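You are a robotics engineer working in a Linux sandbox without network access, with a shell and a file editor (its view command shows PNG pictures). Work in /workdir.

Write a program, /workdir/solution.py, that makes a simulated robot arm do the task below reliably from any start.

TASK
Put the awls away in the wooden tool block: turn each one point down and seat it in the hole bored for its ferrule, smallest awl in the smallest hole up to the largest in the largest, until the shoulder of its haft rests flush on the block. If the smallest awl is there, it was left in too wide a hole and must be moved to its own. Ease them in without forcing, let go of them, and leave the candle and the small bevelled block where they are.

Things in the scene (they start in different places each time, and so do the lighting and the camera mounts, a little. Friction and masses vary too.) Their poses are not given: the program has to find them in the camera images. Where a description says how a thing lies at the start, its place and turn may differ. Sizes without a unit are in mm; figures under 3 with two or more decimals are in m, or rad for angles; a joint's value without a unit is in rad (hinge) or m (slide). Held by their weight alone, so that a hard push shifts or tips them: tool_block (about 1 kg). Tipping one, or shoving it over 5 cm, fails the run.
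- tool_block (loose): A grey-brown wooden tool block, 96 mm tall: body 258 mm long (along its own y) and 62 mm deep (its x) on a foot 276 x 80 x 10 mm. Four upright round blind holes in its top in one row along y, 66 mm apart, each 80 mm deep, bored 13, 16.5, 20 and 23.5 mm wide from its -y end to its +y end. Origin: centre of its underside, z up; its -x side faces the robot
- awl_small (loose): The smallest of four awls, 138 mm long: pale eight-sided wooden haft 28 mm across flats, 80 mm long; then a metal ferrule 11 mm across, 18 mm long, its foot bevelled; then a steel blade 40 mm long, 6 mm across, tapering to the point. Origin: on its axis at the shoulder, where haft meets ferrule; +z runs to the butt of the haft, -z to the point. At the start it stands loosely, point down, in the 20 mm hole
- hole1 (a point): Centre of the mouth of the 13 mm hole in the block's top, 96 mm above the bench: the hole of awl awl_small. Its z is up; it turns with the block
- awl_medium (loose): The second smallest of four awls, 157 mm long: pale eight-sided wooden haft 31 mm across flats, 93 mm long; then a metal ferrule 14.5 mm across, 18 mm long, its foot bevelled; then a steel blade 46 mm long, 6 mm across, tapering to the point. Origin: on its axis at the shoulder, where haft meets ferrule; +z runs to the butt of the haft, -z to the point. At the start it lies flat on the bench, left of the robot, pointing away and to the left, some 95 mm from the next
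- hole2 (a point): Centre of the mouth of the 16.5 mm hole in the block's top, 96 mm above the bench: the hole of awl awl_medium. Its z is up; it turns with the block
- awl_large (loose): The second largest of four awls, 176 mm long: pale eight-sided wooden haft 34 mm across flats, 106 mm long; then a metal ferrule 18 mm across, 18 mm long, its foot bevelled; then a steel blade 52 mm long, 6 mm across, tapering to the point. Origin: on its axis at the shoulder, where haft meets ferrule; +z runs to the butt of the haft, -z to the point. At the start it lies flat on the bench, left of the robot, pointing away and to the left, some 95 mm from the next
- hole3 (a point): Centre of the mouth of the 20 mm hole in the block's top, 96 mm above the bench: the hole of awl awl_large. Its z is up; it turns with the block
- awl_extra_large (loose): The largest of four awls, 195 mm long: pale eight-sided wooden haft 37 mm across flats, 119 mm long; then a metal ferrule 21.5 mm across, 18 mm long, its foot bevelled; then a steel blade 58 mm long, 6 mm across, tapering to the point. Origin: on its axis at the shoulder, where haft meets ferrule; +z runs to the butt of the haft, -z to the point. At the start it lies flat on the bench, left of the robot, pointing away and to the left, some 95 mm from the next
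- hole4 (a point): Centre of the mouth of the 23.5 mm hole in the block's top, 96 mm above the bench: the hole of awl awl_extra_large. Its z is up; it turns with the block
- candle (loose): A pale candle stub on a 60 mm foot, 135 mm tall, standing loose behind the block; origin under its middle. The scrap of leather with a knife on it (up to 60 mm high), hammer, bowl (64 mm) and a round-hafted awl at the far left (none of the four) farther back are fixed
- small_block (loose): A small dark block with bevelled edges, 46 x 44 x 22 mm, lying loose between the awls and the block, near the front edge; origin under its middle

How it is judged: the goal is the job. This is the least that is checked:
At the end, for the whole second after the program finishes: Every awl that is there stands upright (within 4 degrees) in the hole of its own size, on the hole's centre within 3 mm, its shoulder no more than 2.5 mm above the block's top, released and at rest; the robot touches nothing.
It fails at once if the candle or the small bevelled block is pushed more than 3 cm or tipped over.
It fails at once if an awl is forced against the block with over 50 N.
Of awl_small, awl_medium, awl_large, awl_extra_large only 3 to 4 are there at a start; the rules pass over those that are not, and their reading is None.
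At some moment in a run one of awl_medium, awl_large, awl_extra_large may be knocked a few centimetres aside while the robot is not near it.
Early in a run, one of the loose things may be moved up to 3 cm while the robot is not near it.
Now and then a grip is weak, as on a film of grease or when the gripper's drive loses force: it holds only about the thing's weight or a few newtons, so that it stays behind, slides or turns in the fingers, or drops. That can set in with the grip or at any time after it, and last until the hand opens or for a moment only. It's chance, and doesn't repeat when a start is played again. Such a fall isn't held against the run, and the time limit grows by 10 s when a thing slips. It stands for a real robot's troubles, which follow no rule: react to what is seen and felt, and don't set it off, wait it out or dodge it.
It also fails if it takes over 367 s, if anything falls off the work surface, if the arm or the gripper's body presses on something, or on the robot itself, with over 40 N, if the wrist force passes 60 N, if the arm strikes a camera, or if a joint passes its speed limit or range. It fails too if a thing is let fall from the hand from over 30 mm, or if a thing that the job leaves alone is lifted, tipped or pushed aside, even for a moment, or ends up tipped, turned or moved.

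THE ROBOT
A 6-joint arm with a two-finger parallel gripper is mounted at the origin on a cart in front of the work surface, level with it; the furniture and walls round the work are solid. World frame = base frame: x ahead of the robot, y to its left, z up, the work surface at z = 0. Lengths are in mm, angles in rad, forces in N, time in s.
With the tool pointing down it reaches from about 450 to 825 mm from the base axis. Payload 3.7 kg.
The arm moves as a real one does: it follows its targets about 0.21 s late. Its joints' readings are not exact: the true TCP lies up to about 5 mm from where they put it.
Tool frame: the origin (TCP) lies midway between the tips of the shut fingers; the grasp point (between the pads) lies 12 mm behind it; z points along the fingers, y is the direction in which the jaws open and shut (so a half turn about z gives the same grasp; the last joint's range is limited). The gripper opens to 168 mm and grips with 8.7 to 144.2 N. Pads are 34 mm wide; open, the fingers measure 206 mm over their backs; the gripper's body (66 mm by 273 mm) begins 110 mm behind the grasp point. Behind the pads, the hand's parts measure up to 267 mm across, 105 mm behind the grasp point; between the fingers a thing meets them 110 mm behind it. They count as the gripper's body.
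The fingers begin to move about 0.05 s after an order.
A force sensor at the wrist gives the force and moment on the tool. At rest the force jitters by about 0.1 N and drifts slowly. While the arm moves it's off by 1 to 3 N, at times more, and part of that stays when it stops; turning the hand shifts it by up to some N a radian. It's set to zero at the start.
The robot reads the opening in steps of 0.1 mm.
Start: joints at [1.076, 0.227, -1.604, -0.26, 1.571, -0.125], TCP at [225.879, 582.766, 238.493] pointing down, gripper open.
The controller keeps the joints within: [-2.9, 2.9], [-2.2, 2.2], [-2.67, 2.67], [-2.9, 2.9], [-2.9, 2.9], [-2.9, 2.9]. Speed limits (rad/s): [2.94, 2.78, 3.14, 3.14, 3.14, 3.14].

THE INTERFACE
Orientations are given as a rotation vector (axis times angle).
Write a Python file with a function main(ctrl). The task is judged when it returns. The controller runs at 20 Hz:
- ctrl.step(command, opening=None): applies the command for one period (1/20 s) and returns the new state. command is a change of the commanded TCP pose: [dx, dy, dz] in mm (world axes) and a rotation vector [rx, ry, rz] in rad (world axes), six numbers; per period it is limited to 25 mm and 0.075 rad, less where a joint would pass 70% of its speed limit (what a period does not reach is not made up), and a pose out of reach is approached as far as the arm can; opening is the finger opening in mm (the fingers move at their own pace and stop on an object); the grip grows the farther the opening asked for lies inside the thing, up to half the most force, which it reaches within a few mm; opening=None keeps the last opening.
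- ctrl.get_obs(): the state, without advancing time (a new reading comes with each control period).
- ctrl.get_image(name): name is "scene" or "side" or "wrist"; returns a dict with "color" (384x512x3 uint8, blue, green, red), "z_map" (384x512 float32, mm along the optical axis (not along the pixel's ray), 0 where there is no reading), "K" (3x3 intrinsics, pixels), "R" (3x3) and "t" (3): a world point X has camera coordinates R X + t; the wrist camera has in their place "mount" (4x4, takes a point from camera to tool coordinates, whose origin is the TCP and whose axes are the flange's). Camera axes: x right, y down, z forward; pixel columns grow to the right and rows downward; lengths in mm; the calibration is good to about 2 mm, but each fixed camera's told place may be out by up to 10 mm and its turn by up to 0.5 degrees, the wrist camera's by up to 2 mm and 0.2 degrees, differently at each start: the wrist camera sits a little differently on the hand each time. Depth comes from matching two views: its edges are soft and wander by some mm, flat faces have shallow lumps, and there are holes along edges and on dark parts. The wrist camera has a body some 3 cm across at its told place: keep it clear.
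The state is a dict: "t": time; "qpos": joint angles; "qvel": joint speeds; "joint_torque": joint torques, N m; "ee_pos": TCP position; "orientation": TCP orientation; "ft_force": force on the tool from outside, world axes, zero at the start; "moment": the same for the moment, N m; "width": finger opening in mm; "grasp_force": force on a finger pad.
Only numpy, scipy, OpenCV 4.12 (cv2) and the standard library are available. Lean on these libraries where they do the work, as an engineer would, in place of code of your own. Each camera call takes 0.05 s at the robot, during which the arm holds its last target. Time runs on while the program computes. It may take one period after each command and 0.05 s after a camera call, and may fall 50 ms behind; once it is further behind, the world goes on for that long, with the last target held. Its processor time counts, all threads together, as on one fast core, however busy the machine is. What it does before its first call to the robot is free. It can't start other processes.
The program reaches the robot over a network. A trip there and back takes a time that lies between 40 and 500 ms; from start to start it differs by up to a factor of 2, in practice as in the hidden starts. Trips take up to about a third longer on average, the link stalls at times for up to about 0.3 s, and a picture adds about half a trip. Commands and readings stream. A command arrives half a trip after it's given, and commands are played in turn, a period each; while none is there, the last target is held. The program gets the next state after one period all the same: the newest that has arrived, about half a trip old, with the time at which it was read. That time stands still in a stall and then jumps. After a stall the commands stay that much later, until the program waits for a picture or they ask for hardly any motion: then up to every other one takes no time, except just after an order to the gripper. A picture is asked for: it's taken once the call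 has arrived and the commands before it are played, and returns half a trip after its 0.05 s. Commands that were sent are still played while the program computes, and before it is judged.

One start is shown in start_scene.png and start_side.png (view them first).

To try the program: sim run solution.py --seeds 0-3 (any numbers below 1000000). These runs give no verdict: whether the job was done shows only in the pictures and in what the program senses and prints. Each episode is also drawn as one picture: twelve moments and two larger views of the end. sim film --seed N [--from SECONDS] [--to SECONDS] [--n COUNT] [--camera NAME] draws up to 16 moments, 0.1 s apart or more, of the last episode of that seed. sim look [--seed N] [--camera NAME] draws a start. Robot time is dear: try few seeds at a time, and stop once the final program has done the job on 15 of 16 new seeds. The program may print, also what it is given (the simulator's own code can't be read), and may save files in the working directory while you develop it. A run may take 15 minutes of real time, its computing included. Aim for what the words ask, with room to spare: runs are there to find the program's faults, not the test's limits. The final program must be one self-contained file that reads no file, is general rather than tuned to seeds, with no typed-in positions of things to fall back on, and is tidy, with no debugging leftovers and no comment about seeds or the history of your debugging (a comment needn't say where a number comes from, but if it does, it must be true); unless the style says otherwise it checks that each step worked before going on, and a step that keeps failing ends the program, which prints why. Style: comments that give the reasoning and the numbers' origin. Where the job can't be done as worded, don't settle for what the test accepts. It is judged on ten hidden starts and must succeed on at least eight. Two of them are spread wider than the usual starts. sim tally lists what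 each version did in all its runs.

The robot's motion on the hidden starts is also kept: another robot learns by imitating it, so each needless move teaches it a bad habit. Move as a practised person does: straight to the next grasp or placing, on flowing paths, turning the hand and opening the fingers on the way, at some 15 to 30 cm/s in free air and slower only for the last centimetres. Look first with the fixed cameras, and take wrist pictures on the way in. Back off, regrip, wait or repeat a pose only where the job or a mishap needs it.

View /workdir/start_scene.png

View /workdir/start_side.png

```bash
cd /workdir; ls -la; sim --help; sim run --help; sim film --help; sim look --help; nproc; python3 -V
```

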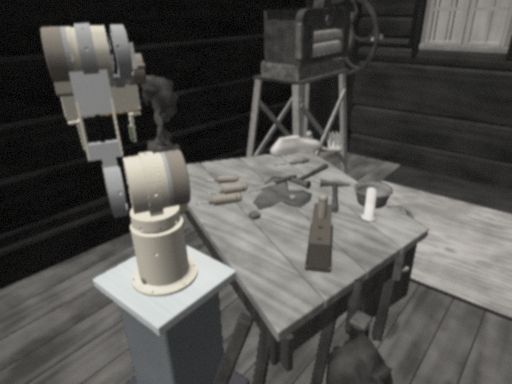

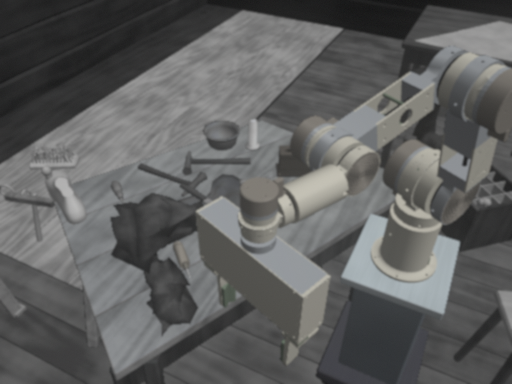

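```text
total 560
drwxr-xr-x  3 agent agent   4096 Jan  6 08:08 .
drwxr-xr-x 23 root  root    4096 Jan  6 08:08 ..
drwxr-xr-x  2 agent agent   4096 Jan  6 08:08 pics
-rw-r--r--  1 agent agent 322223 Jan  1  1970 start_scene.png
-rw-r--r--  1 agent agent 235703 Jan  1  1970 start_side.png
usage: sim [-h] {run,look,film,tally} ...

positional arguments:
  {run,look,film,tally}

options:
  -h, --help            show this help message and exit
usage: sim run [-h] [--seeds SEEDS] [--film] program

positional arguments:
  program

options:
  -h, --help     show this help message and exit
  --seeds SEEDS
  --film
usage: sim film [-h] [--seed SEED] [--from START] [--to STOP] [--n N]
                [--camera CAMERA]

options:
  -h, --help       show this help message and exit
  --seed SEED
  --from START
  --to STOP
  --n N
  --camera CAMERA
usage: sim look [-h] [--seed SEED] [--camera CAMERA]

options:
  -h, --help       show this help message and exit
  --seed SEED
  --camera CAMERA
4
Python 3.13.15
```

```bash
cd /workdir; mkdir -p d; cat > cap.py <<'E'
import numpy as np, pickle, time
def main(ctrl):
    o=ctrl.get_obs(); print(o)
    D={'obs':o}
    for n in ('scene','side','wrist'):
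        D[n]=ctrl.get_image(n); print(n,ctrl.get_obs()['t'],{k:v for k,v in D[n].items() if k not in('color','z_map')})
    pickle.dump(D,open('d/cap_%d.pkl'%(time.time()*1000%1e8),'wb'))
E
sim run cap.py --seeds 0-1; ls d pics; sim look --seed 2; python3 -c "import matplotlib"
```

```text
seed 0: ran (2.35 s)
  peaks (forces smoothed over 0.04 s; joint_speed as a share of its limit): {'wrist_N': 0.05, 'joint_speed': 0.0}
  printed:
    {'t': 0.0, 'qpos': array([ 1.07589762,  0.22662187, -1.60495297, -0.25953038,  1.57080113,
           -0.12510652]), 'qvel': array([ 0.00168716, -0.00106631, -0.00393928, -0.00152497, -0.00268909,
           -0.00031565]), 'joint_torque': array([ 8.92395665e-03, -5.00025907e+01,  3.35652728e+01, -8.77293677e+00,
           -1.13618097e-02,  4.42589499e-03]), 'ee_pos': array([225.66762213, 582.37112997, 237.96111396]), 'orientation': array([ 2.59150918e+00,  1.77485756e+00, -1.74630088e-03]), 'ft_force': array([0., 0., 0.]), 'moment': array([-4.58963862e-05, -6.45776816e-04,  3.90637112e-04]), 'grasp_force': 0.0, 'width': 168.046}
    scene 0.2417 {'K': array([[381.4161254 ,   0.        , 259.53890968],
           [  0.        , 381.4161254 , 193.20137008],
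           [  0.        ,   0.        ,   1.        ]]), 'R': array([[ 0.61381752, -0.78877034, -0.03270184],
           [-0.36114916, -0.24372744, -0.90009345],
           [ 0.70199668,  0.56430337, -0.43446791]]), 't': array([-294.65011378,  245.90190997, 1145.07597755])}
    side 0.6167 {'K': array([[473.16153321,   0.        , 256.92890574],
           [  0.        , 473.16153321, 193.20369238],
           [  0.        ,   0.        ,   1.        ]]), 'R': array([[-0.91336929, -0.40702119, -0.00950199],
           [-0.24850576,  0.57583844, -0.7788806 ],
           [ 0.32249252, -0.70904432, -0.62710025]]), 't': array([ 434.78936374,  179.52229002, 1494.7070816 ])}
    wrist 0.9333 {'K': array([[416.7702171 ,   0.        , 252.61435225],
           [  0.        , 416.7702171 , 188.96961198],
           [  0.        ,   0.        ,   1.        ]]), 'mount': array([[-7.09358849e-04, -9.57590872e-01, -2.88130558e-01,
             9.87652470e+01],
           [ 9.99999187e-01, -9.84599089e-04,  8.10343860e-04,
             1.65146706e+01],
           [-1.05967097e-03, -2.88129749e-01,  9.57590792e-01,
            -2.20100025e+02],
           [ 0.00000000e+00,  0.00000000e+00,  0.00000000e+00,
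             1.00000000e+00]])}
seed 1: ran (2.19 s)
  peaks (forces smoothed over 0.04 s; joint_speed as a share of its limit): {'wrist_N': 0.05, 'joint_speed': 0.0}
  printed:
    {'t': 0.0, 'qpos': array([ 1.07590064,  0.22662464, -1.60495718, -0.25953338,  1.57080198,
           -0.12509854]), 'qvel': array([-0.00069024,  0.00060959, -0.00343222, -0.00023722,  0.00392649,
            0.00268408]), 'joint_torque': array([ 1.13277964e-02, -5.00171267e+01,  3.35707592e+01, -8.77129055e+00,
            8.87622554e-04,  1.03146449e-02]), 'ee_pos': array([225.66518907, 582.37111996, 237.95780008]), 'orientation': array([ 2.59151270e+00,  1.77485053e+00, -1.75244981e-03]), 'ft_force': array([0., 0., 0.]), 'moment': array([0.00748492, 0.00498966, 0.0028204 ]), 'grasp_force': 0.0, 'width': 168.046}
    scene 0.2083 {'K': array([[381.4161254 ,   0.        , 259.53890968],
           [  0.        , 381.4161254 , 193.20137008],
           [  0.        ,   0.        ,   1.        ]]), 'R': array([[ 0.62315244, -0.78208667, -0.00463371],
           [-0.3399284 , -0.26550344, -0.90219543],
           [ 0.70436476,  0.56378041, -0.43130259]]), 't': array([-299.96642206,  251.12986565, 1119.53398251])}
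    side 0.5 {'K': array([[473.16153321,   0.        , 256.92890574],
           [  0.        , 473.16153321, 193.20369238],
           [  0.        ,   0.        ,   1.        ]]), 'R': array([[-0.91998556, -0.39192902, -0.00426799],
           [-0.2460295 ,  0.58591984, -0.77211879],
           [ 0.30511646, -0.70928809, -0.63546389]]), 't': array([ 429.93031189,  180.84274177, 1516.22341259])}
    wrist 0.7917 {'K': array([[416.7702171 ,   0.        , 252.61435225],
           [  0.        , 416.7702171 , 188.96961198],
           [  0.        ,   0.        ,   1.        ]]), 'mount': array([[-7.09358849e-04, -9.57590872e-01, -2.88130558e-01,
             9.87651229e+01],
           [ 9.99999187e-01, -9.84599089e-04,  8.10343860e-04,
             1.65150481e+01],
           [-1.05967097e-03, -2.88129749e-01,  9.57590792e-01,
            -2.20098056e+02],
           [ 0.00000000e+00,  0.00000000e+00,  0.00000000e+00,
             1.00000000e+00]])}
2 run
d:
cap_22932438.pkl
cap_22932470.pkl

pics:
picture: /workdir/pics/look_1.png
Traceback (most recent call last):
  File "<string>", line 1, in <module>
    import matplotlib
ModuleNotFoundError: No module named 'matplotlib'
```

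```bash
cd /workdir; cat > v.py <<'E'
import numpy as np,cv2,pickle,sys
from scipy.spatial.transform import Rotation as Rot
def cloud(im,obs=None):
    K=im['K'];z=im['z_map'];v,u=np.mgrid[:384,:512]
    P=np.stack([(u-K[0,2])/K[0,0]*z,(v-K[1,2])/K[1,1]*z,z],-1)
    if 'mount' in im:
        M=im['mount'];R=Rot.from_rotvec(obs['orientation']).as_matrix()
        return (P@M[:3,:3].T+M[:3,3])@R.T+obs['ee_pos']
    return (P-im['t'])@im['R']
def hm(W,z,lo=-10,hi=120):
    h=cv2.applyColorMap(np.uint8(np.clip((W[...,2]-lo)/(hi-lo),0,1)*255),cv2.COLORMAP_TURBO);h[z==0]=0;return h
if __name__=='__main__':
    D=pickle.load(open(sys.argv[1],'rb'))
    rows=[]
    for n in('scene','side','wrist'):
        W=cloud(D[n],D['obs']);rows.append(np.hstack([D[n]['color'],hm(W,D[n]['z_map'])]))
        if n!='wrist':print(n,-D[n]['t']@D[n]['R'])
    cv2.imwrite('d/v.png',cv2.resize(np.vstack(rows),None,fx=1.5,fy=1.5))
E
python3 v.py d/cap_22932438.pkl
```

View /workdir/d/v.png

View /workdir/pics/look_1.png

```text
scene [-516.26930434 -799.09523027  708.03617149]
side [ -22.60238428 1137.98201586 1104.97224898]
```

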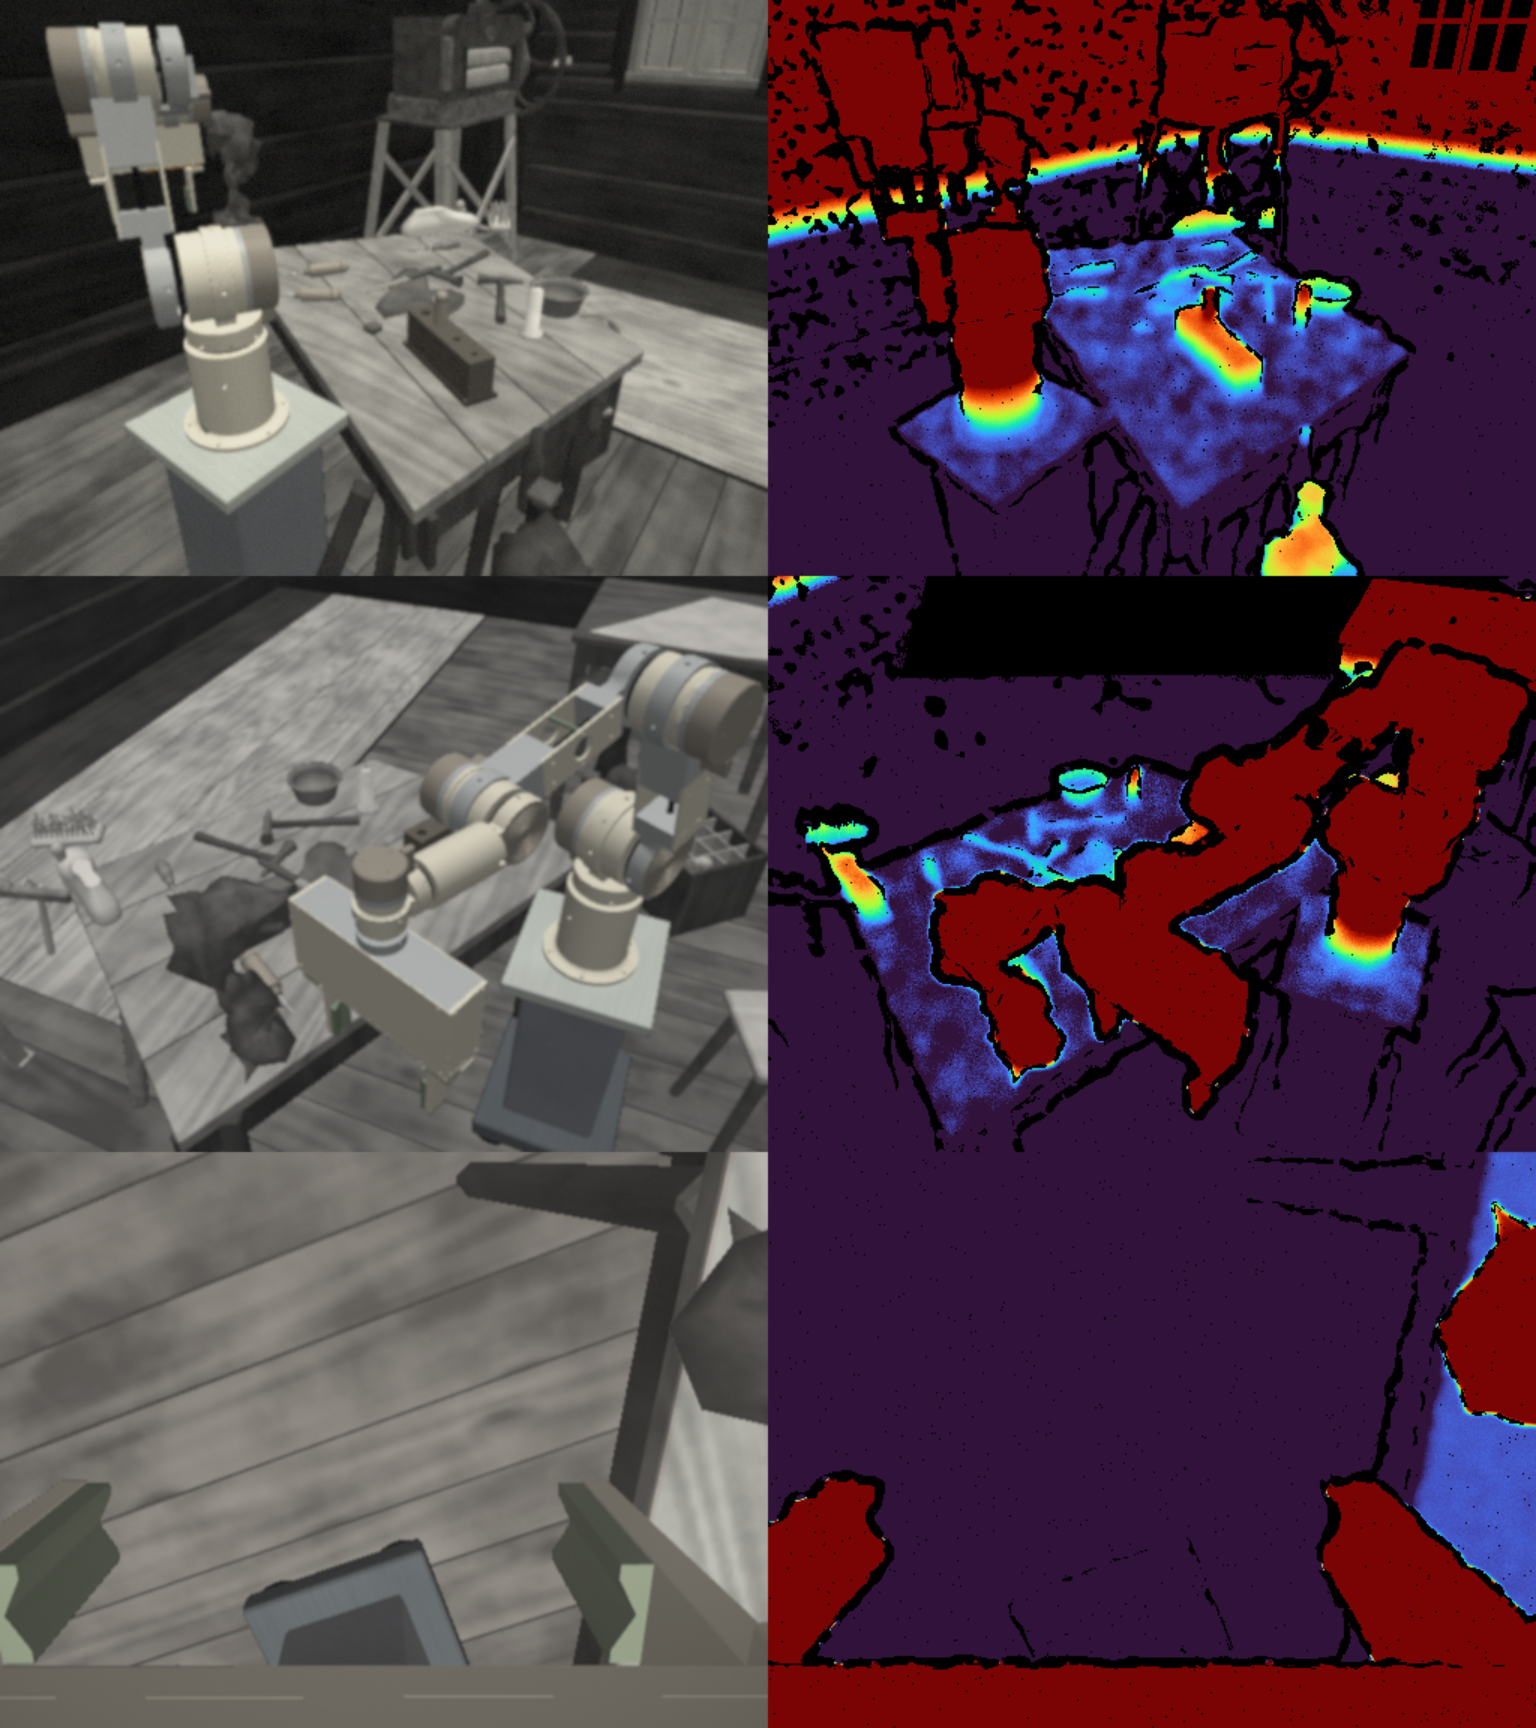

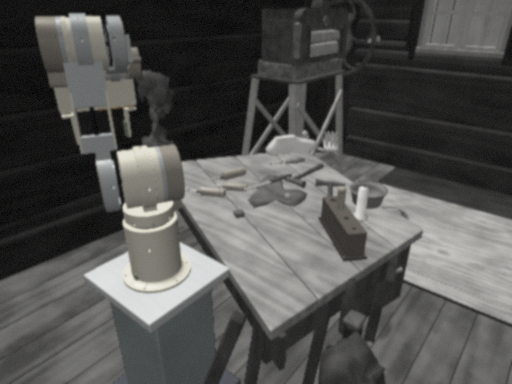

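```bash
cd /workdir; cat > v2.py <<'E'
from v import *
D=pickle.load(open(sys.argv[1],'rb'))
out=[]
for n in('scene','side','wrist'):
    W=cloud(D[n],D['obs']);ok=(D[n]['z_map']>0)&(W[...,2]>-30)&(W[...,2]<1200)
    P=W[ok];o=np.argsort(P[:,2]);P=P[o];C=D[n]['color'][ok][o]
    a=np.zeros((800,600,3),np.uint8);b=a.copy()
    r=((900-P[:,1])/2).astype(int);c=((P[:,0]+50)/2).astype(int);k=(r>0)&(r<798)&(c>0)&(c<598)
    col=cv2.applyColorMap(np.uint8(np.clip((P[:,2]+10)/800,0,1)**.5*255)[:,None],cv2.COLORMAP_TURBO)[:,0]
    for dr in(0,1):
      for dc in (0,1): b[r[k]+dr,c[k]+dc]=col[k]
    for x in range(0,1200,100): cv2.line(b,((x+50)//2,0),((x+50)//2,800),(90,90,90)); cv2.putText(b,str(x),((x+50)//2,12),0,.35,(255,255,255))
    for y in range(-700,900,100): cv2.line(b,(0,(900-y)//2),(600,(900-y)//2),(90,90,90)); cv2.putText(b,str(y),(0,(900-y)//2),0,.35,(255,255,255))
    out.append(b)
cv2.imwrite('d/v.png',np.hstack(out))
W=cloud(D['side']);print([W[v,u].round() for u,v in[(140,230),(170,300),(160,255),(170,215),(165,325),(115,230)]])
W=cloud(D['scene']);print([W[v,u].round() for u,v in[(155,85),(160,100),(160,120),(160,140)]])
W=cloud(D['wrist'],D['obs']);print([W[v,u].round() for u,v in[(480,120),(500,100),(500,160)]])
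cv2.imwrite('d/v3.png',np.vstack([cv2.resize(cv2.convertScaleAbs(D['scene']['color'][40:300,100:440],alpha=1.6),(1360,1040),interpolation=cv2.INTER_CUBIC),cv2.resize(cv2.convertScaleAbs(D['wrist']['color'][190:],alpha=1.6),(1360,515),interpolation=cv2.INTER_CUBIC)]))
E
python3 v2.py d/cap_22932438.pkl
```

View /workdir/d/v.png

View /workdir/d/v3.png

```text
[array([460., 605., 452.]), array([447., 571., 197.]), array([ -23., 1138., 1105.]), array([413., 564., 475.]), array([457., 596., 125.]), array([540., 591., 410.])]
[array([455., 517., 440.]), array([456., 497., 382.]), array([-516., -799.,  708.]), array([474., 554., 196.])]
[array([409., 577., 171.]), array([412., 593., 195.]), array([419., 542., 165.])]
```

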